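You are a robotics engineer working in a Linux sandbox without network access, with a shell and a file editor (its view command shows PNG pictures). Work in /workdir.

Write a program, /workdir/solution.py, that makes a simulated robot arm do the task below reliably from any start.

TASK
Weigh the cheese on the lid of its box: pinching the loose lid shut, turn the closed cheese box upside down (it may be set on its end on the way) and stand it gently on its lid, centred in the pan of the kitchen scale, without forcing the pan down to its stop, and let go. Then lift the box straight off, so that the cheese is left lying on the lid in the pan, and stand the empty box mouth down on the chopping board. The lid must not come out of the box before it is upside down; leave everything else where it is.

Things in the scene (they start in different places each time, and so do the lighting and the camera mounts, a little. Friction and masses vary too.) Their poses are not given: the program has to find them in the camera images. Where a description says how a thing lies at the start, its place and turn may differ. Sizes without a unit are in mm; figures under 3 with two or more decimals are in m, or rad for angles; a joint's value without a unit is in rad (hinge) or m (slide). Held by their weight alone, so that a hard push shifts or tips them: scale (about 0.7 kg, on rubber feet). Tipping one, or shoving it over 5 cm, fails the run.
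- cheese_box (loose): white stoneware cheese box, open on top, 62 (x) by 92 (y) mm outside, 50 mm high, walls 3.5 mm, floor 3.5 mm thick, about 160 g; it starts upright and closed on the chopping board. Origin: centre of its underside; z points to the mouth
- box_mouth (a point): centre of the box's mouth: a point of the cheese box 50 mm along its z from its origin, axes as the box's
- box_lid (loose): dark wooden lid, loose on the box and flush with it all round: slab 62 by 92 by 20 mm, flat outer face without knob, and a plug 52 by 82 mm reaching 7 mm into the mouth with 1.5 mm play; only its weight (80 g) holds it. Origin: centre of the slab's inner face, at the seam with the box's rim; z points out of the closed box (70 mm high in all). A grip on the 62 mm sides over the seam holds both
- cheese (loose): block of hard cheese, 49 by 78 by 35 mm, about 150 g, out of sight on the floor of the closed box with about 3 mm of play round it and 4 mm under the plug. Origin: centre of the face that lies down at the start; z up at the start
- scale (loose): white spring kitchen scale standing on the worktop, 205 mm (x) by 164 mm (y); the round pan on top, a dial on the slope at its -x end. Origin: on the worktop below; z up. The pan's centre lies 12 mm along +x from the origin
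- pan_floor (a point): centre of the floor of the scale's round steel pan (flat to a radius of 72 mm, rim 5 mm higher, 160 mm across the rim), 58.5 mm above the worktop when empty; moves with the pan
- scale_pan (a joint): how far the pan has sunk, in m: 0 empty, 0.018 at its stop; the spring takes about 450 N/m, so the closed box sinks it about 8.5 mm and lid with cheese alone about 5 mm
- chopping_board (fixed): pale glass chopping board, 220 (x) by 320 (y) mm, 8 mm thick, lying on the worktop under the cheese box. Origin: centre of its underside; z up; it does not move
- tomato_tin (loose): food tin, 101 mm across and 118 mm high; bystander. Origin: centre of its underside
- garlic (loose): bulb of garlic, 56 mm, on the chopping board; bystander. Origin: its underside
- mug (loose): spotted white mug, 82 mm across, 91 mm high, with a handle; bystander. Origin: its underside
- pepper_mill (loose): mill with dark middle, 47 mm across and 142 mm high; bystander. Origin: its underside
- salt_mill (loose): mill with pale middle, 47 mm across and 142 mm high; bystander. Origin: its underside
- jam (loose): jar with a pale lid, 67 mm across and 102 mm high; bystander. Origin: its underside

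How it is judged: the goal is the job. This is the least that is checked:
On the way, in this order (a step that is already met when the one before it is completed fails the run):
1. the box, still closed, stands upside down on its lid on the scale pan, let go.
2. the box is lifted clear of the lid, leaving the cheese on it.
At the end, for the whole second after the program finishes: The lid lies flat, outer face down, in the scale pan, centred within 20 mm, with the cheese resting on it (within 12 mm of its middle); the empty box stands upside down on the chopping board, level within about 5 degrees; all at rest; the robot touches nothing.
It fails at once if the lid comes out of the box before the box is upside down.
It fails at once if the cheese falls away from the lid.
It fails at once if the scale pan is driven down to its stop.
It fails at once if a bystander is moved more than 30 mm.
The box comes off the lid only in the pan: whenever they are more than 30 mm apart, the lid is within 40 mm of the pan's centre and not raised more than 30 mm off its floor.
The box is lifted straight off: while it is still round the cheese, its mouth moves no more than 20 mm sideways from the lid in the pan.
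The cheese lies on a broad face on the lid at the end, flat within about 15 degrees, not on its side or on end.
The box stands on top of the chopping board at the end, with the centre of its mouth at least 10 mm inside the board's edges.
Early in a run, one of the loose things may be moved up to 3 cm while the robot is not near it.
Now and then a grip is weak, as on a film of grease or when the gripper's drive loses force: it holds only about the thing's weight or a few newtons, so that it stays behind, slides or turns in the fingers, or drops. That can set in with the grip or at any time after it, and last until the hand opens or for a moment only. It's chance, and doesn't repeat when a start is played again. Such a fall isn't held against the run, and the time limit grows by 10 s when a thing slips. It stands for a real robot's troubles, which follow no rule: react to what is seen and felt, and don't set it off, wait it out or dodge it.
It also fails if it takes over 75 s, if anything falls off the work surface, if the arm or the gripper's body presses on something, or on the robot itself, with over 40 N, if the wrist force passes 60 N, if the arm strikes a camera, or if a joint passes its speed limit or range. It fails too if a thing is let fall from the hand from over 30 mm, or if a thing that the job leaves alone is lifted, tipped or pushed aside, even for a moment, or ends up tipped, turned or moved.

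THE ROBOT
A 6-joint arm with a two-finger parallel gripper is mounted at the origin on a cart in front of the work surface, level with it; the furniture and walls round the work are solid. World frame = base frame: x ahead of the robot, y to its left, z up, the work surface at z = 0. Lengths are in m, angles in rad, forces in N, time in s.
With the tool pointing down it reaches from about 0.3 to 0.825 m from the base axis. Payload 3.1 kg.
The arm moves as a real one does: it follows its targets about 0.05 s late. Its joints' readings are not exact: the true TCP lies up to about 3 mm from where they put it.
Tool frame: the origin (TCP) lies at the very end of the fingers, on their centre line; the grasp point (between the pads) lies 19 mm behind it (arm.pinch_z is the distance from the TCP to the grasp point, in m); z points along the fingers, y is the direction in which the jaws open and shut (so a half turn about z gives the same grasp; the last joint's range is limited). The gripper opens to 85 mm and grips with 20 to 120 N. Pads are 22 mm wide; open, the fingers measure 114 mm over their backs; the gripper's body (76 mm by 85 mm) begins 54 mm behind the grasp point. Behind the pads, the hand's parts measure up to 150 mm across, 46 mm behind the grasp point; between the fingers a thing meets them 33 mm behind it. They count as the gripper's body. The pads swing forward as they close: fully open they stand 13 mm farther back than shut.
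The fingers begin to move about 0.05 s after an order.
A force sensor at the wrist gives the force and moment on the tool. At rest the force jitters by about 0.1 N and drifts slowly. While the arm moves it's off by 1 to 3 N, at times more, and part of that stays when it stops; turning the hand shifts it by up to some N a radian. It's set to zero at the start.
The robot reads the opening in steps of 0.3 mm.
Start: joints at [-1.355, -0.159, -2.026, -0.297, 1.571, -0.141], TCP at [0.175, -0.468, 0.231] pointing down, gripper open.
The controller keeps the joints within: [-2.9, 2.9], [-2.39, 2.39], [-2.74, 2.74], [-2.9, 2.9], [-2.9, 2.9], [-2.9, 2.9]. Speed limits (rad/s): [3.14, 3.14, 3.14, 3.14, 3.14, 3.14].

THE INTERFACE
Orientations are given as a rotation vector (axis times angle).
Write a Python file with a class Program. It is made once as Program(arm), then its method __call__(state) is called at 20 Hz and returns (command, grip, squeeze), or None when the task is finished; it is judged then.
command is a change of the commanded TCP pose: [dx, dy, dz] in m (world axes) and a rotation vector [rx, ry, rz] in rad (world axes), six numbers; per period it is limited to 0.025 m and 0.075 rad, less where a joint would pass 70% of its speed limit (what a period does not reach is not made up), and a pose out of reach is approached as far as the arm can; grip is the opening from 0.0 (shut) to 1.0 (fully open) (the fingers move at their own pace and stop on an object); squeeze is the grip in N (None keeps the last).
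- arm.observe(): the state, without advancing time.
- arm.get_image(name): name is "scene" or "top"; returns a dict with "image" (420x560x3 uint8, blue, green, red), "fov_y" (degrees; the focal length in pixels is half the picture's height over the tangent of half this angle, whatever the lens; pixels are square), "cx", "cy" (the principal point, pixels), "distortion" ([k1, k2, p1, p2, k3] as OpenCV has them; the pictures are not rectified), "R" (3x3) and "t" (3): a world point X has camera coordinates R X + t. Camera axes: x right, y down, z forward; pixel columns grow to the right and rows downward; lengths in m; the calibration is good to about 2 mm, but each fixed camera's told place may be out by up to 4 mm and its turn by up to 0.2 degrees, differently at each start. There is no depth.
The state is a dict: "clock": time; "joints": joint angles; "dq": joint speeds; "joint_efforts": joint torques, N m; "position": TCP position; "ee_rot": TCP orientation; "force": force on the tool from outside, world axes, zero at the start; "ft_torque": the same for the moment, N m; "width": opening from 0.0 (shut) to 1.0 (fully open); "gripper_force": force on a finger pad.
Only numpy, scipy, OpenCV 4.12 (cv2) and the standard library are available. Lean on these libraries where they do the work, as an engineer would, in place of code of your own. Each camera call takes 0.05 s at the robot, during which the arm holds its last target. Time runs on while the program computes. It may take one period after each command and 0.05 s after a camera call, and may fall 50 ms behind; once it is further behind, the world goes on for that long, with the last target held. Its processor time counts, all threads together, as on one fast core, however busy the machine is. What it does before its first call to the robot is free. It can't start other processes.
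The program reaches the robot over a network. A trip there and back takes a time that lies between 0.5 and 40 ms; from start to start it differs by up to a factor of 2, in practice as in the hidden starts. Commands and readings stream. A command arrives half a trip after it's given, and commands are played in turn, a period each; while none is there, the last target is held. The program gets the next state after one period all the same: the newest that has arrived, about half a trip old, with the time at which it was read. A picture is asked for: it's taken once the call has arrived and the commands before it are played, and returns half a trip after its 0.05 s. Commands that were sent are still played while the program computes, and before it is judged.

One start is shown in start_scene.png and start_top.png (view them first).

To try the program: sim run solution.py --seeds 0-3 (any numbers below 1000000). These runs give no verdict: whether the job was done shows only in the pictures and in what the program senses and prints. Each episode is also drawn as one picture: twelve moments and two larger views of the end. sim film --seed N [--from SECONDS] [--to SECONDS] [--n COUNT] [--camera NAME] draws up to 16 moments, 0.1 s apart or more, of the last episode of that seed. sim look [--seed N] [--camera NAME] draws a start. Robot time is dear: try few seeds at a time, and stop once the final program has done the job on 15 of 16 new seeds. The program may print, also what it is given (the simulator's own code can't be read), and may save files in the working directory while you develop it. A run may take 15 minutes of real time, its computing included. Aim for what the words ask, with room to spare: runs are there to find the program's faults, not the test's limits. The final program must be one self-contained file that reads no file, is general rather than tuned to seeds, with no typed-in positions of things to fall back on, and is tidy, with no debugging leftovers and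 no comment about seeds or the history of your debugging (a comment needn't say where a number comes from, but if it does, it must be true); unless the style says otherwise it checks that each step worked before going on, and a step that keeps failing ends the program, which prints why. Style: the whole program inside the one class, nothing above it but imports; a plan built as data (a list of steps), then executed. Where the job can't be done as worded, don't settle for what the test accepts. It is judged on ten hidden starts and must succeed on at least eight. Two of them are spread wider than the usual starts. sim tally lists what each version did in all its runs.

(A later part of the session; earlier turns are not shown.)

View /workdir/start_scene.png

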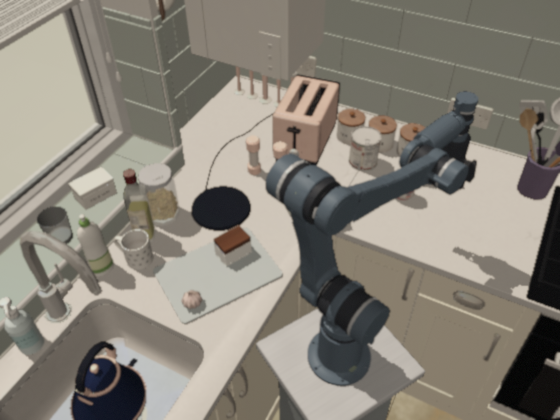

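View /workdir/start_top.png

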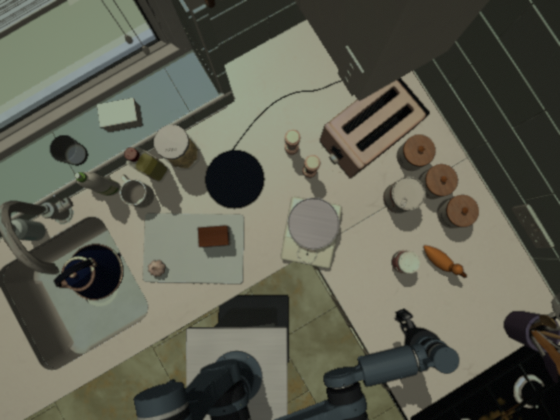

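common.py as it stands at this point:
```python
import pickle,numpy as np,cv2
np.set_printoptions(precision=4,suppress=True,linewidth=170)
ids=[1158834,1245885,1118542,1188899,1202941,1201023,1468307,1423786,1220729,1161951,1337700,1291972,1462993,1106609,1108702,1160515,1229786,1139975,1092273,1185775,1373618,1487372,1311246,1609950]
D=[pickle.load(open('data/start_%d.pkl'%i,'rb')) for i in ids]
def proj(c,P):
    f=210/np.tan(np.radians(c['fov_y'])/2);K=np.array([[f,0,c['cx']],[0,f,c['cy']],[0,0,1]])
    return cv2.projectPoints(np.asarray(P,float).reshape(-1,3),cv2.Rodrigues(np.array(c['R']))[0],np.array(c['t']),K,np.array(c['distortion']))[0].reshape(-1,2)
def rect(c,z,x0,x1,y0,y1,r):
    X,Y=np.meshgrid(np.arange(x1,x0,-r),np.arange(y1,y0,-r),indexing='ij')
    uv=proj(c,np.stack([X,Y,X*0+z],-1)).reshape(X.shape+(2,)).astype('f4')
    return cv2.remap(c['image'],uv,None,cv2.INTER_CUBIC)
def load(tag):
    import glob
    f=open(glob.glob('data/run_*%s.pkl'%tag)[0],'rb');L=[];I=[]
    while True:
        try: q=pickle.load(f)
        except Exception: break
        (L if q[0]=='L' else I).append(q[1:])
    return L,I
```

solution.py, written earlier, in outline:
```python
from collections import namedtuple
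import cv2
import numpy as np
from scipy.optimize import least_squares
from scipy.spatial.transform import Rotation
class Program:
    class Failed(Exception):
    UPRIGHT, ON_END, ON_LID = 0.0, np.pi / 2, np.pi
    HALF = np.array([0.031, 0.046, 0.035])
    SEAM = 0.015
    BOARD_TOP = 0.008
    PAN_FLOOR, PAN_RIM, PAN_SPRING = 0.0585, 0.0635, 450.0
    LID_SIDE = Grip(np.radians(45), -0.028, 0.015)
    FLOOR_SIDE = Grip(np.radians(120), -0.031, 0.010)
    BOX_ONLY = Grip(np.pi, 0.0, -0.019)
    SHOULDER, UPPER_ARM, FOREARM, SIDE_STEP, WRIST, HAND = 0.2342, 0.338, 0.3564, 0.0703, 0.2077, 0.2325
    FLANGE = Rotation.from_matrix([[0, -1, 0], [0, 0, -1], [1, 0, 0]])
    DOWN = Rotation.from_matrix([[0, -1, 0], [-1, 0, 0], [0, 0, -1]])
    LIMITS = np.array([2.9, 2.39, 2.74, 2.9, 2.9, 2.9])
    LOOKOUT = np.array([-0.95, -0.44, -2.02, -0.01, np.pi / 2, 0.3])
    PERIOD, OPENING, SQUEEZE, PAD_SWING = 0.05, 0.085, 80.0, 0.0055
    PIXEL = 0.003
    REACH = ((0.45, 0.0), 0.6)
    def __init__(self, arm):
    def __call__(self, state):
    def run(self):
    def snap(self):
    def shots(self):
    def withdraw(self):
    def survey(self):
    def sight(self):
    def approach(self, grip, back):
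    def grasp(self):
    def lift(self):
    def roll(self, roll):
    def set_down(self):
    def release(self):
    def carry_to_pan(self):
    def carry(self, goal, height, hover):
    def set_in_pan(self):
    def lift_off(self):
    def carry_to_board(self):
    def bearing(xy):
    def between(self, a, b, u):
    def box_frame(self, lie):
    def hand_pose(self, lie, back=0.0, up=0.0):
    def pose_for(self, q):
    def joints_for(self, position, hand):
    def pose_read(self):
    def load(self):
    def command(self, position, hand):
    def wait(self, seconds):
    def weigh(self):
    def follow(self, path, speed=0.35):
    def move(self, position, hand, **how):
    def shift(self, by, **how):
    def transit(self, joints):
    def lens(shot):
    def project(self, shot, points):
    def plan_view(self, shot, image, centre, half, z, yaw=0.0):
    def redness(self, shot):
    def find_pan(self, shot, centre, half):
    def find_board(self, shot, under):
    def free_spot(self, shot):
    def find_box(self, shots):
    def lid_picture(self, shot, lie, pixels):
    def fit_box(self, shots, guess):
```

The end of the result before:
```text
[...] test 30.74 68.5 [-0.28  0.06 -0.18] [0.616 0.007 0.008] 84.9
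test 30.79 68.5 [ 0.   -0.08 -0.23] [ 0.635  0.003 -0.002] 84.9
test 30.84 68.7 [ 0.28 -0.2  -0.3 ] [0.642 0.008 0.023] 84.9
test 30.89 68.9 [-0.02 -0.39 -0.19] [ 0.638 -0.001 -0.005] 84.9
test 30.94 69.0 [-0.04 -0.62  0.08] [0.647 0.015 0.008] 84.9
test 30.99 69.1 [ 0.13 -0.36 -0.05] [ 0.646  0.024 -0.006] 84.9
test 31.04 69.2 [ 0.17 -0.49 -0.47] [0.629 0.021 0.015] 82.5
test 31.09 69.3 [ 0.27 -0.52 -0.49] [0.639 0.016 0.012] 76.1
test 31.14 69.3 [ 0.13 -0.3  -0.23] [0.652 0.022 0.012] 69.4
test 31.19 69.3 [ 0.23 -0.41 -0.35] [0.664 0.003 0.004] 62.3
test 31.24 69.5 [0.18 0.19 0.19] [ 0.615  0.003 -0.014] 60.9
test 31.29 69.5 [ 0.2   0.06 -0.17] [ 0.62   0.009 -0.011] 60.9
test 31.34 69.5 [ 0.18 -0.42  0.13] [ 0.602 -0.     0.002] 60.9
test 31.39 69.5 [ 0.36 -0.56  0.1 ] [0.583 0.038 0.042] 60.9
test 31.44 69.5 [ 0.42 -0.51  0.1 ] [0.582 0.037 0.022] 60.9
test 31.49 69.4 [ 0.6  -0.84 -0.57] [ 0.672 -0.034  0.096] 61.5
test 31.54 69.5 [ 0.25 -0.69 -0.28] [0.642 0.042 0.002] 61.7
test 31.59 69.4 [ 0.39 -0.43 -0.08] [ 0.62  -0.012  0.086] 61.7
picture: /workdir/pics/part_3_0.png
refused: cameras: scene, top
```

```bash
cd /workdir; cat > show.py <<'E'
import sys
from common import *
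from solution import Program
class A: pinch_z=.0187
P=Program(A)
L,I=load(sys.argv[1]); out=[]
for t,step,n,c,box in I:
    if box is None: continue
    lie=P.Lie(*box); ctr,R=P.box_frame(lie); u,v=proj(c,ctr)[0].astype(int)
    im=cv2.resize(c['image'][v-35:v+35,u-35:u+35],None,fx=5,fy=5,interpolation=2)
    for q in proj(c,ctr+R.apply([[x*.031,y*.046,z] for x in(1,-1) for y in(1,-1) for z in(-.035,.015,.035)])):
        cv2.circle(im,tuple(((q-[u-35,v-35]+.5)*5-.5).round().astype(int)),2,(0,255,0),-1)
    cv2.putText(im,'%.1f %s'%(t,step),(3,14),0,.5,(0,0,255),1); out.append(im)
while len(out)%4: out.append(out[0]*0)
cv2.imwrite('m.png',np.vstack([np.hstack(out[i:i+4]) for i in range(0,len(out),4)]))
E
python3 show.py _1
```

View /workdir/m.png

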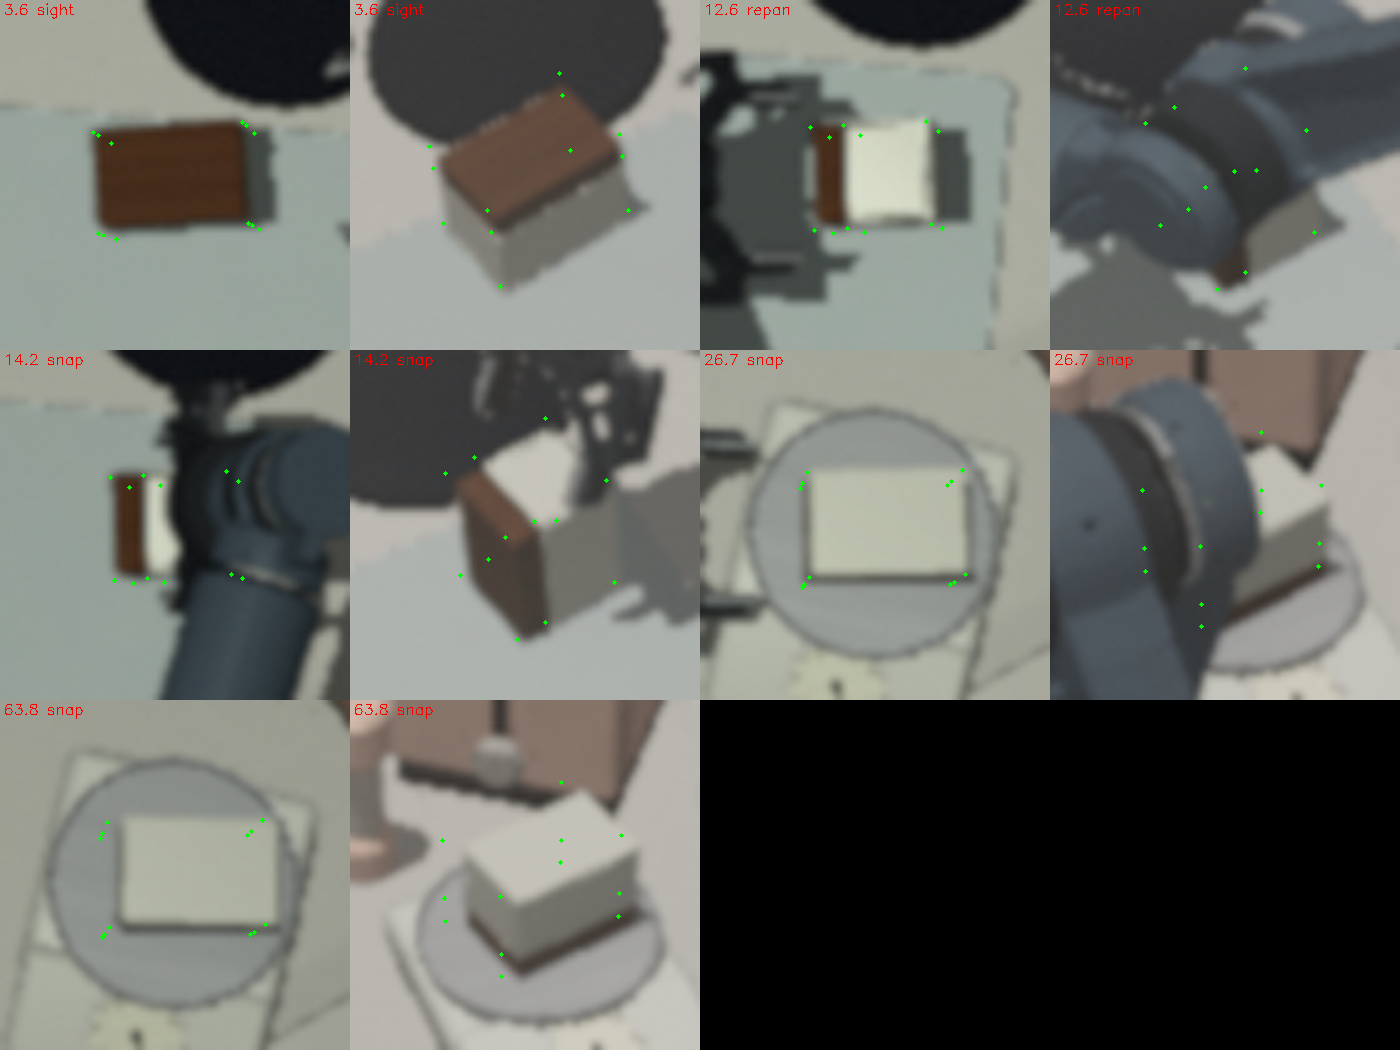

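```bash
cd /workdir; cat > tr.py <<'E'
import sys
from common import *
from scipy.spatial.transform import Rotation as Ro
L,I=load(sys.argv[1]); t0,t1=map(float,sys.argv[2:4]); k=int(sys.argv[4]) if len(sys.argv)>4 else 1
for st,step,p,r,j in L[::k]:
    if t0<=st['clock']<=t1:
        R=Ro.from_rotvec(st['ee_rot']); z=R.apply([0,0,1]); y=R.apply([0,1,0])
        tau=st['ft_torque']-np.cross(z,[0,0,-.68]); 
        print('%-12s'%step,'%.2f'%st['clock'],(st['position']*1e3).round(1),st['force'].round(1),'tau %.3f pad %.3f'%(tau@y,(tau-np.cross(z*.15,st['force']))@y),'w %.1f g %.0f'%(st['width']*85,st['gripper_force']))
E
python3 tr.py _1 5 9.5 2; python3 tr.py _1 9.8 12.2 2; python3 tr.py _1 15 22 1
```

```text
grasp        5.07 [482.9  54.   41.3] [ 0.2 -0.5 -0.5] tau -0.019 pad -0.120 w 84.9 g 0
grasp        5.17 [482.9  55.4  41.4] [-0.4 -0.8 -0.1] tau -0.000 pad -0.098 w 84.9 g 0
grasp        5.27 [482.9  55.5  41.4] [ 0.2 -0.7  0.5] tau -0.026 pad -0.057 w 84.9 g 0
grasp        5.37 [483.   55.5  41.4] [ 0.2 -0.4  0.5] tau 0.003 pad 0.021 w 84.9 g 0
grasp        5.47 [483.   55.5  41.4] [ 0.  -0.3  0.5] tau 0.021 pad 0.036 w 82.5 g 0
grasp        5.57 [483.   55.5  41.4] [-0.1 -0.5  0.6] tau -0.004 pad 0.002 w 69.4 g 0
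grasp        5.67 [483.4  55.5  41.8] [-0.1 -0.4  6.5] tau -0.588 pad 0.056 w 60.9 g 88
grasp        5.77 [483.3  55.5  41.8] [ 0.4 -0.6  1.7] tau -0.097 pad 0.026 w 60.9 g 88
grasp        5.87 [483.3  55.5  41.8] [ 0.1 -0.1  2.7] tau -0.223 pad 0.049 w 60.9 g 88
grasp        5.97 [483.3  55.5  41.8] [ 0.2 -0.4  2.6] tau -0.218 pad 0.021 w 60.9 g 88
grasp        6.07 [483.3  55.5  41.8] [ 0.2 -0.3  2.4] tau -0.180 pad 0.049 w 60.9 g 87
lift         6.17 [483.3  55.5  41.8] [-0.1 -0.2  2.4] tau -0.175 pad 0.061 w 60.9 g 88
lift         6.27 [483.3  55.5  41.8] [ 0.2 -0.4  2.4] tau -0.206 pad -0.001 w 60.9 g 87
lift         6.37 [482.3  55.6  41.8] [-0.  -0.8 -1.2] tau 0.299 pad 0.088 w 60.9 g 87
lift         6.47 [480.7  55.9  43.6] [-0.5 -0.3 -3.5] tau 0.571 pad 0.168 w 60.9 g 87
lift         6.57 [480.5  55.9  46.1] [-0.4 -0.6 -3.7] tau 0.573 pad 0.118 w 60.9 g 87
lift         6.67 [480.5  55.8  46.8] [ 0.3 -0.2 -3.7] tau 0.573 pad 0.162 w 60.9 g 87
lift         6.77 [480.6  55.7  47.2] [ 0.  -0.2 -3.7] tau 0.593 pad 0.184 w 60.9 g 87
lift         6.87 [481.2  55.4  47.8] [ 0.1 -0.1 -3.3] tau 0.628 pad 0.275 w 60.9 g 87
roll         6.97 [482.   55.1  48.5] [ 0.  -0.1 -3.5] tau 0.582 pad 0.197 w 60.9 g 87
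roll         7.07 [481.9  53.6  49.2] [-1.7  0.3 -4.5] tau 0.623 pad 0.191 w 60.9 g 87
roll         7.17 [484.8  48.6  53.9] [ 1.1  1.2 -1.1] tau 0.499 pad 0.512 w 60.9 g 87
roll         7.27 [483.   46.6  56.7] [-0.7  1.3 -4.2] tau 0.459 pad 0.218 w 60.9 g 87
roll         7.37 [481.3  44.4  61. ] [ 0.7 -0.1 -3.4] tau 0.489 pad 0.171 w 60.9 g 87
roll         7.47 [479.3  42.2  65.9] [-0.7  0.9 -3.7] tau 0.421 pad 0.272 w 60.9 g 87
roll         7.57 [476.9  39.8  71.1] [ 0.6  0.9 -4.7] tau 0.303 pad 0.136 w 60.9 g 89
roll         7.67 [474.3  37.1  76. ] [-1.   0.2 -4.8] tau 0.241 pad 0.069 w 60.9 g 89
roll         7.77 [471.5  34.6  80.5] [-0.6  0.7 -3.4] tau 0.174 pad 0.184 w 60.9 g 89
roll         7.87 [468.6  32.1  84.1] [ 0.6  0.3 -2.7] tau 0.058 pad 0.069 w 60.9 g 89
roll         7.97 [465.6  29.8  86.7] [ 0.  -0.  -3.4] tau -0.009 pad 0.019 w 60.9 g 89
roll         8.07 [463.   29.7  89.7] [-0.8  0.9 -3.5] tau -0.049 pad 0.184 w 60.9 g 89
roll         8.17 [460.5  29.5  91.1] [-1.2 -0.1 -3.5] tau -0.218 pad -0.067 w 60.9 g 89
roll         8.27 [458.2  30.   91. ] [ 0.7  1.  -3.9] tau -0.368 pad 0.003 w 60.9 g 89
roll         8.37 [454.6  27.8  88.6] [-0.6 -1.7 -4.4] tau -0.402 pad -0.292 w 60.9 g 89
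roll         8.47 [450.1  26.   84.7] [-1.3 -0.6 -4.7] tau -0.463 pad -0.118 w 60.9 g 89
roll         8.57 [448.1  24.7  82.8] [ 0.8 -0.5 -5.1] tau -0.507 pad -0.085 w 60.9 g 89
roll         8.67 [446.8  23.7  81.3] [ 0.1 -1.  -5.1] tau -0.539 pad -0.132 w 60.9 g 89
set_down     8.77 [446.2  22.9  80.6] [ 1.  -0.1 -4.6] tau -0.552 pad -0.084 w 60.9 g 89
set_down     8.87 [446.3  22.   80.3] [-0.2 -0.1 -4.8] tau -0.588 pad -0.091 w 60.9 g 89
set_down     8.97 [446.5  21.6  80. ] [-0.2 -0.5 -3.9] tau -0.573 pad -0.220 w 60.9 g 89
set_down     9.07 [446.5  21.3  79.7] [-0.2 -0.5 -4.4] tau -0.590 pad -0.176 w 60.9 g 89
set_down     9.17 [446.4  21.1  79.4] [ 0.  -0.3 -4.3] tau -0.575 pad -0.150 w 60.9 g 89
set_down     9.27 [446.4  21.   79.2] [ 0.5 -0.2 -3.9] tau -0.559 pad -0.170 w 60.9 g 89
set_down     9.37 [446.1  20.8  78.3] [ 0.3 -0.2 -4.3] tau -0.592 pad -0.159 w 60.9 g 89
set_down     9.47 [445.9  20.7  77.6] [ 0.1 -0.5 -4.2] tau -0.594 pad -0.201 w 60.9 g 89
set_down     9.87 [447.1  20.9  76.6] [-0.1 -0.5 -4.3] tau -0.545 pad -0.147 w 60.9 g 89
set_down     9.97 [447.3  20.9  76.3] [-0.4 -0.3 -4.5] tau -0.588 pad -0.140 w 60.9 g 89
set_down     10.07 [447.5  21.   75.9] [ 0.  -0.3 -4.2] tau -0.574 pad -0.159 w 60.9 g 89
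set_down     10.17 [447.6  21.   75.6] [-0.2 -0.  -4.1] tau -0.575 pad -0.139 w 60.9 g 89
set_down     10.27 [447.7  21.2  75.2] [-0.2 -0.2 -4.5] tau -0.589 pad -0.139 w 60.9 g 89
set_down     10.37 [447.9  21.4  74.8] [ 0.3 -0.4 -4.2] tau -0.579 pad -0.181 w 60.9 g 89
set_down     10.47 [447.2  21.2  73.7] [ 0.4  0.1 -4.3] tau -0.588 pad -0.124 w 60.9 g 89
set_down     10.57 [446.9  21.1  73. ] [ 0.  -0.4 -4.2] tau -0.575 pad -0.173 w 60.9 g 89
set_down     10.67 [446.7  21.1  72.4] [ 0.5 -0.4 -3.9] tau -0.596 pad -0.231 w 60.9 g 89
set_down     10.77 [446.6  21.1  71.8] [-0.2 -0.3 -3.9] tau -0.582 pad -0.197 w 60.9 g 89
set_down     10.87 [446.6  21.   71.2] [-0.1 -0.3 -4.1] tau -0.568 pad -0.164 w 60.9 g 89
set_down     10.97 [446.5  21.   70.7] [ 0.1 -0.  -4.2] tau -0.595 pad -0.148 w 60.9 g 89
set_down     11.07 [446.8  21.   70.6] [-0.3 -0.2 -2. ] tau -0.300 pad -0.105 w 60.9 g 89
set_down     11.17 [447.   21.1  70.6] [-0.6 -0.2 -1.2] tau -0.246 pad -0.134 w 60.9 g 89
set_down     11.27 [447.   21.1  70.5] [-0.3 -0.3 -1.3] tau -0.256 pad -0.140 w 60.9 g 89
set_down     11.37 [447.   21.1  70.6] [-0.4 -0.3 -1.4] tau -0.235 pad -0.122 w 60.9 g 89
set_down     11.47 [447.   21.1  70.5] [-0.4 -0.3 -1.5] tau -0.256 pad -0.124 w 60.9 g 89
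release      11.57 [447.   21.1  70.6] [-0.3 -0.2 -1.3] tau -0.255 pad -0.137 w 60.9 g 89
release      11.67 [447.   21.   70.6] [ 0.2 -0.9  0.9] tau 0.054 pad -0.138 w 70.2 g 0
release      11.77 [447.   21.   70.6] [ 0.  -0.5 -0.1] tau -0.004 pad -0.040 w 83.1 g 0
release      11.87 [446.9  21.   70.6] [-0.2 -0.4 -0.3] tau -0.024 pad -0.040 w 84.9 g 0
release      11.97 [446.9  20.9  70.5] [ 0.2 -0.2 -0.6] tau -0.026 pad 0.015 w 84.9 g 0
release      12.07 [446.8  20.9  70.5] [ 0.4 -0.3 -0.6] tau -0.033 pad -0.000 w 84.9 g 0
release      12.17 [446.7  20.9  70.3] [ 0.4 -0.3 -0.2] tau 0.011 pad -0.000 w 84.9 g 0
grasp        15.03 [447.3  44.8  69.1] [-0.1 -0.3 -0.1] tau -0.018 pad -0.061 w 84.9 g 0
grasp        15.08 [447.1  46.   66.3] [-0.4  0.7  0.2] tau -0.008 pad 0.108 w 84.9 g 0
grasp        15.13 [446.7  46.7  64.5] [-1.   0.4 -0.2] tau -0.021 pad 0.033 w 84.9 g 0
grasp        15.18 [446.4  47.   64.1] [-0.3  0.2  0.1] tau -0.012 pad 0.021 w 84.9 g 0
grasp        15.23 [446.4  47.2  64.1] [ 0.2 -0.3  0.4] tau -0.027 pad -0.048 w 84.9 g 0
grasp        15.28 [446.1  47.3  63.8] [0.1 0.  0.2] tau 0.012 pad 0.028 w 84.9 g 0
grasp        15.33 [445.8  47.5  63.5] [-0.1  0.  -0. ] tau 0.004 pad 0.005 w 84.9 g 0
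grasp        15.38 [445.6  47.6  63.4] [-0.  -0.4  0.2] tau 0.011 pad -0.032 w 84.9 g 0
grasp        15.43 [445.4  47.7  63.3] [ 0.1 -0.1  0.2] tau 0.002 pad -0.007 w 84.9 g 0
grasp        15.48 [445.3  47.8  63.1] [-0.2 -0.1  0.4] tau -0.025 pad -0.012 w 84.9 g 0
grasp        15.53 [445.2  47.8  63.1] [-0.1 -0.3  0.1] tau -0.004 pad -0.030 w 84.9 g 0
grasp        15.58 [445.2  47.9  63. ] [ 0.1 -0.3  0.2] tau 0.008 pad -0.030 w 82.5 g 0
grasp        15.63 [445.1  47.9  63. ] [ 0.2 -0.2  0.2] tau -0.004 pad -0.026 w 76.1 g 0
grasp        15.68 [445.   47.9  62.9] [ 0.4 -0.1  0.1] tau -0.003 pad -0.020 w 69.4 g 0
grasp        15.73 [445.   48.   62.9] [-2.3 -0.5  3.5] tau -0.160 pad -0.010 w 62.3 g 1
grasp        15.78 [445.4  48.2  63.2] [1.2 0.8 5.5] tau -0.298 pad 0.116 w 60.9 g 90
grasp        15.83 [445.4  48.1  63.2] [-0.5 -0.1  5.5] tau -0.258 pad 0.043 w 60.9 g 89
grasp        15.88 [445.4  48.1  63.2] [0.1 0.  1.9] tau -0.116 pad -0.009 w 60.9 g 89
grasp        15.93 [445.4  48.1  63.2] [0.1 0.  2. ] tau -0.078 pad 0.039 w 60.9 g 89
grasp        15.98 [445.4  48.1  63.2] [0.1 0.1 1.9] tau -0.075 pad 0.040 w 60.9 g 89
grasp        16.03 [445.4  48.1  63.2] [ 0.  -0.2  2.1] tau -0.069 pad 0.026 w 60.9 g 89
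grasp        16.08 [445.4  48.1  63.2] [ 0.  -0.3  1.9] tau -0.070 pad -0.002 w 60.9 g 89
grasp        16.13 [445.4  48.1  63.2] [-0.1 -0.1  2. ] tau -0.069 pad 0.028 w 60.9 g 89
grasp        16.18 [445.4  48.1  63.2] [-0.1 -0.1  1.9] tau -0.083 pad 0.010 w 60.9 g 89
grasp        16.23 [445.4  48.1  63.2] [0.  0.  1.9] tau -0.080 pad 0.033 w 60.9 g 89
lift         16.28 [445.4  48.1  63.2] [-0.2  0.   1.8] tau -0.079 pad 0.027 w 60.9 g 89
lift         16.33 [445.4  48.1  63.2] [-0.1 -0.1  2. ] tau -0.068 pad 0.032 w 60.9 g 89
lift         16.38 [445.4  48.1  63.2] [-0.1 -0.1  2.1] tau -0.086 pad 0.023 w 60.9 g 89
lift         16.43 [445.2  48.1  63.3] [ 0.4 -1.1 -0.3] tau 0.111 pad -0.070 w 60.9 g 89
lift         16.48 [444.1  48.3  63.4] [ 0.8 -0.1 -3.3] tau 0.142 pad -0.056 w 60.9 g 89
lift         16.53 [442.9  48.6  63.9] [-0.6  0.3 -4.1] tau 0.173 pad -0.004 w 60.9 g 89
lift         16.58 [442.3  48.8  65.1] [-0.1  0.1 -3.9] tau 0.145 pad -0.067 w 60.9 g 89
lift         16.63 [441.8  48.9  66.3] [ 0.2  0.1 -3.7] tau 0.143 pad -0.049 w 60.9 g 89
lift         16.68 [441.5  49.   67. ] [-0.9  0.4 -3.9] tau 0.122 pad -0.034 w 60.9 g 89
lift         16.73 [441.9  48.8  67.7] [-0.   0.6 -3.7] tau 0.153 pad 0.025 w 60.9 g 89
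lift         16.78 [442.6  48.7  68.4] [-0.1  0.2 -3.7] tau 0.137 pad -0.041 w 60.9 g 89
lift         16.83 [443.1  48.5  69. ] [ 0.3  0.1 -3.8] tau 0.159 pad -0.044 w 60.9 g 89
lift         16.88 [443.5  48.4  69.5] [ 0.7 -0.1 -3.6] tau 0.141 pad -0.084 w 60.9 g 89
lift         16.93 [443.9  48.3  69.8] [ 0.6 -0.5 -3.8] tau 0.168 pad -0.115 w 60.9 g 89
lift         16.98 [444.1  48.3  70.1] [ 0.4 -0.1 -3.6] tau 0.155 pad -0.055 w 60.9 g 89
roll         17.03 [444.3  48.2  70.3] [ 0.  -0.3 -3.4] tau 0.152 pad -0.077 w 60.9 g 89
roll         17.08 [444.5  48.2  70.5] [ 0.3 -0.2 -3.3] tau 0.158 pad -0.063 w 60.9 g 89
roll         17.13 [444.5  48.4  70.6] [ 0.4  0.3 -2.9] tau 0.107 pad -0.016 w 60.9 g 89
roll         17.18 [444.   48.4  70.3] [-0.3  0.1 -3.8] tau 0.143 pad -0.055 w 60.9 g 89
roll         17.23 [444.2  48.4  70.5] [-0.3 -0.5 -5. ] tau 0.126 pad -0.208 w 60.9 g 89
roll         17.28 [445.7  48.1  72. ] [-0.1 -0.1 -3.6] tau 0.133 pad -0.057 w 60.9 g 89
roll         17.33 [447.1  48.1  73.4] [ 0.2 -0.1 -4.3] tau 0.109 pad -0.111 w 60.9 g 89
roll         17.38 [447.8  48.1  74.4] [ 0.3 -0.9 -4.2] tau 0.093 pad -0.220 w 60.9 g 89
roll         17.43 [447.9  48.4  74.6] [-0.3 -0.5 -5. ] tau 0.066 pad -0.194 w 60.9 g 88
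roll         17.48 [447.8  48.7  74.7] [ 0.8  0.4 -5.1] tau 0.046 pad -0.079 w 60.9 g 88
roll         17.53 [447.8  49.   74.8] [ 0.6  0.8 -6.1] tau 0.000 pad -0.063 w 60.9 g 88
roll         17.58 [448.   49.2  75.3] [ 0.4  0.5 -4.9] tau -0.050 pad -0.099 w 60.9 g 88
roll         17.63 [448.4  49.4  76.4] [ 0.   1.2 -4.7] tau -0.030 pad 0.075 w 60.9 g 88
roll         17.68 [449.   49.5  77.2] [-1.   0.7 -3.1] tau -0.056 pad 0.034 w 60.9 g 88
roll         17.73 [449.1  49.9  77.1] [-0.7  0.2 -4. ] tau -0.085 pad -0.053 w 60.9 g 88
roll         17.78 [448.9  51.6  76.3] [ 0.1  1.7 -3.8] tau -0.477 pad -0.204 w 60.9 g 89
roll         17.83 [448.   51.8  74.8] [ 0.7  0.8 -3.1] tau -0.210 pad -0.056 w 60.9 g 89
roll         17.88 [446.7  51.5  72.7] [ 1.1  0.9 -3.7] tau -0.225 pad -0.025 w 60.9 g 89
roll         17.93 [445.1  51.3  70.1] [-0.8  1.2 -3.3] tau -0.289 pad -0.012 w 60.9 g 89
roll         17.98 [444.4  50.9  68. ] [-2.1  1.2 -4.1] tau -0.328 pad 0.021 w 60.9 g 89
roll         18.03 [444.6  50.4  66.6] [-0.8 -0.1 -3.8] tau -0.351 pad -0.180 w 60.9 g 89
roll         18.08 [444.9  49.8  65.2] [ 0.3  0.7 -4.4] tau -0.409 pad -0.068 w 60.9 g 89
roll         18.13 [445.8  49.3  64.1] [-1.3 -0.2 -4. ] tau -0.417 pad -0.185 w 60.9 g 89
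roll         18.18 [446.4  48.6  62.5] [-0.5 -1.5 -4.5] tau -0.444 pad -0.324 w 60.9 g 89
roll         18.23 [446.2  47.8  60.1] [-0.8 -1.7 -5. ] tau -0.503 pad -0.325 w 60.9 g 89
roll         18.28 [446.1  47.   57.6] [ 1.  -0.3 -4. ] tau -0.545 pad -0.249 w 60.9 g 89
roll         18.33 [446.   46.1  55.2] [ 0.7 -0.2 -2.4] tau -0.580 pad -0.383 w 60.9 g 89
roll         18.38 [446.   45.3  52.7] [ 1.6  0.2 -2.3] tau -0.585 pad -0.341 w 60.9 g 89
roll         18.43 [445.9  44.4  50.2] [-0.9  0.3 -3.5] tau -0.616 pad -0.212 w 60.9 g 89
roll         18.48 [445.8  43.6  47.7] [ 0.  -1.  -5.4] tau -0.639 pad -0.159 w 60.9 g 89
roll         18.53 [445.8  42.9  45.3] [-0.7 -0.2 -3.2] tau -0.661 pad -0.316 w 60.9 g 89
roll         18.58 [445.7  42.3  42.9] [-0.5  0.7 -3.8] tau -0.694 pad -0.183 w 60.9 g 89
roll         18.63 [445.6  41.7  40.7] [-0.3  1.  -5. ] tau -0.717 pad -0.021 w 60.9 g 89
roll         18.68 [445.6  41.2  38.6] [-0.3  0.2 -4.8] tau -0.734 pad -0.118 w 60.9 g 89
roll         18.73 [445.5  40.7  36.7] [ 0.1 -0.1 -3.8] tau -0.747 pad -0.267 w 60.9 g 89
roll         18.78 [445.5  40.4  34.9] [ 0.2  0.  -3.5] tau -0.772 pad -0.315 w 60.9 g 89
roll         18.83 [445.5  39.7  33.4] [-0.3  1.7 -4.5] tau -0.771 pad -0.054 w 60.9 g 89
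roll         18.88 [445.5  38.9  32.1] [ 0.6  0.3 -4.4] tau -0.761 pad -0.152 w 60.9 g 89
roll         18.93 [445.5  38.4  31. ] [ 0.5  0.4 -5.4] tau -0.791 pad -0.039 w 60.9 g 89
roll         18.98 [445.6  37.9  30.2] [ 0.2 -0.7 -5. ] tau -0.785 pad -0.138 w 60.9 g 89
carry_to_pan 19.03 [445.6  37.6  29.7] [-0.3 -0.3 -4.7] tau -0.793 pad -0.165 w 60.9 g 89
carry_to_pan 19.08 [445.8  37.2  29.6] [ 0.  -0.1 -5.2] tau -0.786 pad -0.071 w 60.9 g 89
carry_to_pan 19.13 [445.6  36.4  30. ] [ 0.1 -0.9 -3.7] tau -0.720 pad -0.255 w 60.9 g 89
carry_to_pan 19.18 [444.1  35.5  31. ] [-1.7 -0.9 -5.8] tau -0.988 pad -0.227 w 60.9 g 89
carry_to_pan 19.23 [443.2  34.9  35.5] [-1.6 -0.  -5.7] tau -0.939 pad -0.138 w 60.9 g 89
carry_to_pan 19.28 [443.4  34.7  43. ] [-1.4 -0.4 -6.2] tau -0.901 pad -0.062 w 60.9 g 89
carry_to_pan 19.33 [443.8  34.8  52. ] [-0.7 -1.5 -6.5] tau -0.799 pad 0.022 w 60.9 g 89
carry_to_pan 19.38 [444.2  35.   61.2] [-0.1 -1.  -5.4] tau -0.757 pad -0.062 w 60.9 g 89
carry_to_pan 19.43 [444.5  35.1  70.1] [-0.5 -0.  -4.1] tau -0.710 pad -0.139 w 60.9 g 89
carry_to_pan 19.48 [444.8  35.2  77.8] [-0.8 -0.7 -3.9] tau -0.682 pad -0.178 w 60.9 g 89
carry_to_pan 19.53 [445.1  35.3  83.6] [-0.5 -0.7 -3.4] tau -0.652 pad -0.225 w 60.9 g 89
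carry_to_pan 19.58 [445.5  35.4  87. ] [ 1.  -0.  -3.2] tau -0.619 pad -0.174 w 60.9 g 89
carry_to_pan 19.63 [445.6  35.2  87.9] [ 0.1  0.6 -3.9] tau -0.741 pad -0.165 w 60.9 g 89
carry_to_pan 19.68 [445.9  33.6  88. ] [-1.9  0.7 -6. ] tau -0.849 pad 0.032 w 60.9 g 89
carry_to_pan 19.73 [448.   30.7  89.1] [-0.3  0.2 -3.7] tau -0.723 pad -0.202 w 60.9 g 89
carry_to_pan 19.78 [449.7  27.   89.6] [ 0.3  0.2 -4.2] tau -0.731 pad -0.132 w 60.9 g 89
carry_to_pan 19.83 [450.9  22.2  89.3] [-1.2 -0.6 -5.7] tau -0.800 pad -0.042 w 60.9 g 89
carry_to_pan 19.88 [452.5  16.7  89.4] [-1.7 -0.7 -5.6] tau -0.786 pad -0.046 w 60.9 g 89
carry_to_pan 19.93 [454.7  10.4  90. ] [-0.4 -0.5 -4.6] tau -0.805 pad -0.198 w 60.9 g 89
carry_to_pan 19.98 [457.2   3.5  91.1] [-0.2 -1.  -4.7] tau -0.798 pad -0.203 w 60.9 g 89
carry_to_pan 20.03 [460.3  -4.1  92.2] [ 0.  -0.3 -4.4] tau -0.716 pad -0.123 w 60.9 g 89
carry_to_pan 20.08 [463.  -12.4  92.5] [ 0.2 -0.3 -6. ] tau -0.778 pad 0.032 w 60.9 g 89
carry_to_pan 20.13 [465.7 -21.3  92.5] [ 0.9 -1.5 -4.7] tau -0.782 pad -0.217 w 60.9 g 89
carry_to_pan 20.18 [468.7 -30.8  92.5] [-0.3 -0.7 -3.9] tau -0.773 pad -0.270 w 60.9 g 89
carry_to_pan 20.23 [471.8 -40.6  92.5] [-1.5 -0.5 -5.1] tau -0.766 pad -0.088 w 60.9 g 89
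carry_to_pan 20.28 [475.  -50.9  92.4] [ 0.2 -1.  -3.4] tau -0.772 pad -0.349 w 60.9 g 89
carry_to_pan 20.33 [478.4 -61.4  92.3] [ 0.4 -0.8 -5. ] tau -0.777 pad -0.135 w 60.9 g 89
carry_to_pan 20.38 [481.8 -72.2  92.3] [ 0.7 -0.1 -4.4] tau -0.777 pad -0.179 w 60.9 g 89
carry_to_pan 20.43 [485.2 -83.2  92.2] [-0.6  0.5 -3.8] tau -0.774 pad -0.216 w 60.9 g 89
carry_to_pan 20.48 [488.7 -94.3  92. ] [-1.2 -0.6 -3.9] tau -0.785 pad -0.283 w 60.9 g 89
carry_to_pan 20.53 [ 491.3 -105.5   91.7] [ 0.6 -0.9 -2.7] tau -0.625 pad -0.297 w 60.9 g 89
carry_to_pan 20.58 [ 492.8 -116.6   89.6] [ 0.6 -1.  -5.3] tau -0.876 pad -0.200 w 60.9 g 89
carry_to_pan 20.63 [ 495.5 -127.5   88.8] [-0.1 -1.8 -5.7] tau -0.830 pad -0.148 w 60.9 g 89
carry_to_pan 20.68 [ 499.1 -138.2   89.2] [ 1.4 -0.8 -5.8] tau -0.749 pad 0.002 w 60.9 g 89
carry_to_pan 20.73 [ 502.4 -148.8   89.5] [-1.5 -0.5 -6.4] tau -0.735 pad 0.121 w 60.9 g 89
carry_to_pan 20.78 [ 505.5 -159.2   89.9] [-1.8 -2.  -3.7] tau -0.759 pad -0.354 w 60.9 g 89
carry_to_pan 20.83 [ 508.5 -169.2   90.3] [-0.5 -0.6 -3.4] tau -0.735 pad -0.300 w 60.9 g 89
carry_to_pan 20.88 [ 511.4 -178.8   90.3] [ 0.9 -1.  -4.8] tau -0.765 pad -0.161 w 60.9 g 89
carry_to_pan 20.93 [ 513.9 -188.1   90.3] [-0.5 -1.5 -4.9] tau -0.757 pad -0.159 w 60.9 g 89
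carry_to_pan 20.98 [ 516.2 -197.    90.3] [ 0.2 -2.2 -4.7] tau -0.768 pad -0.235 w 60.9 g 89
carry_to_pan 21.03 [ 518.1 -205.7   90.3] [-0.7 -0.4 -4.5] tau -0.767 pad -0.160 w 60.9 g 89
carry_to_pan 21.08 [ 519.5 -214.    90.3] [ 1.2 -1.6 -4.2] tau -0.761 pad -0.265 w 60.9 g 89
carry_to_pan 21.13 [ 520.7 -221.5   90.4] [-0.  -1.4 -3.7] tau -0.670 pad -0.234 w 60.9 g 89
carry_to_pan 21.18 [ 522.6 -225.9   90.4] [ 0.7 -0.3 -4. ] tau -0.761 pad -0.218 w 60.9 g 89
carry_to_pan 21.23 [ 523.9 -230.2   90.4] [ 1.8 -0.9 -4.3] tau -0.745 pad -0.199 w 60.9 g 89
carry_to_pan 21.28 [ 524.8 -233.6   90.5] [ 0.1 -0.5 -3.9] tau -0.723 pad -0.209 w 60.9 g 89
carry_to_pan 21.33 [ 525.7 -235.2   90.3] [ 0.8 -0.5 -4.1] tau -0.737 pad -0.188 w 60.9 g 89
carry_to_pan 21.38 [ 526.1 -235.7   90.1] [-0.2 -0.6 -4.5] tau -0.750 pad -0.163 w 60.9 g 89
carry_to_pan 21.43 [ 526.5 -235.5   89.5] [ 0.   0.  -3.6] tau -0.713 pad -0.215 w 60.9 g 89
carry_to_pan 21.48 [ 526.7 -235.2   87.3] [-0.  -0.4 -3.5] tau -0.682 pad -0.222 w 60.9 g 89
carry_to_pan 21.53 [ 526.5 -235.1   83.5] [-1.   0.3 -3.8] tau -0.767 pad -0.212 w 60.9 g 89
set_in_pan   21.58 [ 526.3 -235.1   79.3] [-0.5  0.2 -5.3] tau -0.843 pad -0.103 w 60.9 g 89
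set_in_pan   21.63 [ 526.  -235.    76.6] [ 0.2 -0.1 -5.6] tau -0.894 pad -0.129 w 60.9 g 89
set_in_pan   21.68 [ 526.  -235.    76.1] [-0.  -0.1 -5.2] tau -0.824 pad -0.109 w 60.9 g 89
set_in_pan   21.73 [ 526.2 -234.9   76.6] [ 0.3 -0.3 -4.1] tau -0.748 pad -0.194 w 60.9 g 89
set_in_pan   21.78 [ 526.5 -234.6   76.7] [ 0.5  0.2 -4.3] tau -0.780 pad -0.168 w 60.9 g 89
set_in_pan   21.83 [ 526.6 -234.2   76.6] [ 0.6  0.1 -4.4] tau -0.798 pad -0.185 w 60.9 g 89
set_in_pan   21.88 [ 526.7 -234.    76.7] [ 0.2 -0.4 -3.9] tau -0.751 pad -0.224 w 60.9 g 89
set_in_pan   21.93 [ 526.8 -233.7   76.6] [ 0.2 -0.2 -3.9] tau -0.775 pad -0.243 w 60.9 g 89
set_in_pan   21.98 [ 526.9 -233.6   76.7] [-0.  -0.3 -4.1] tau -0.751 pad -0.198 w 60.9 g 89
```

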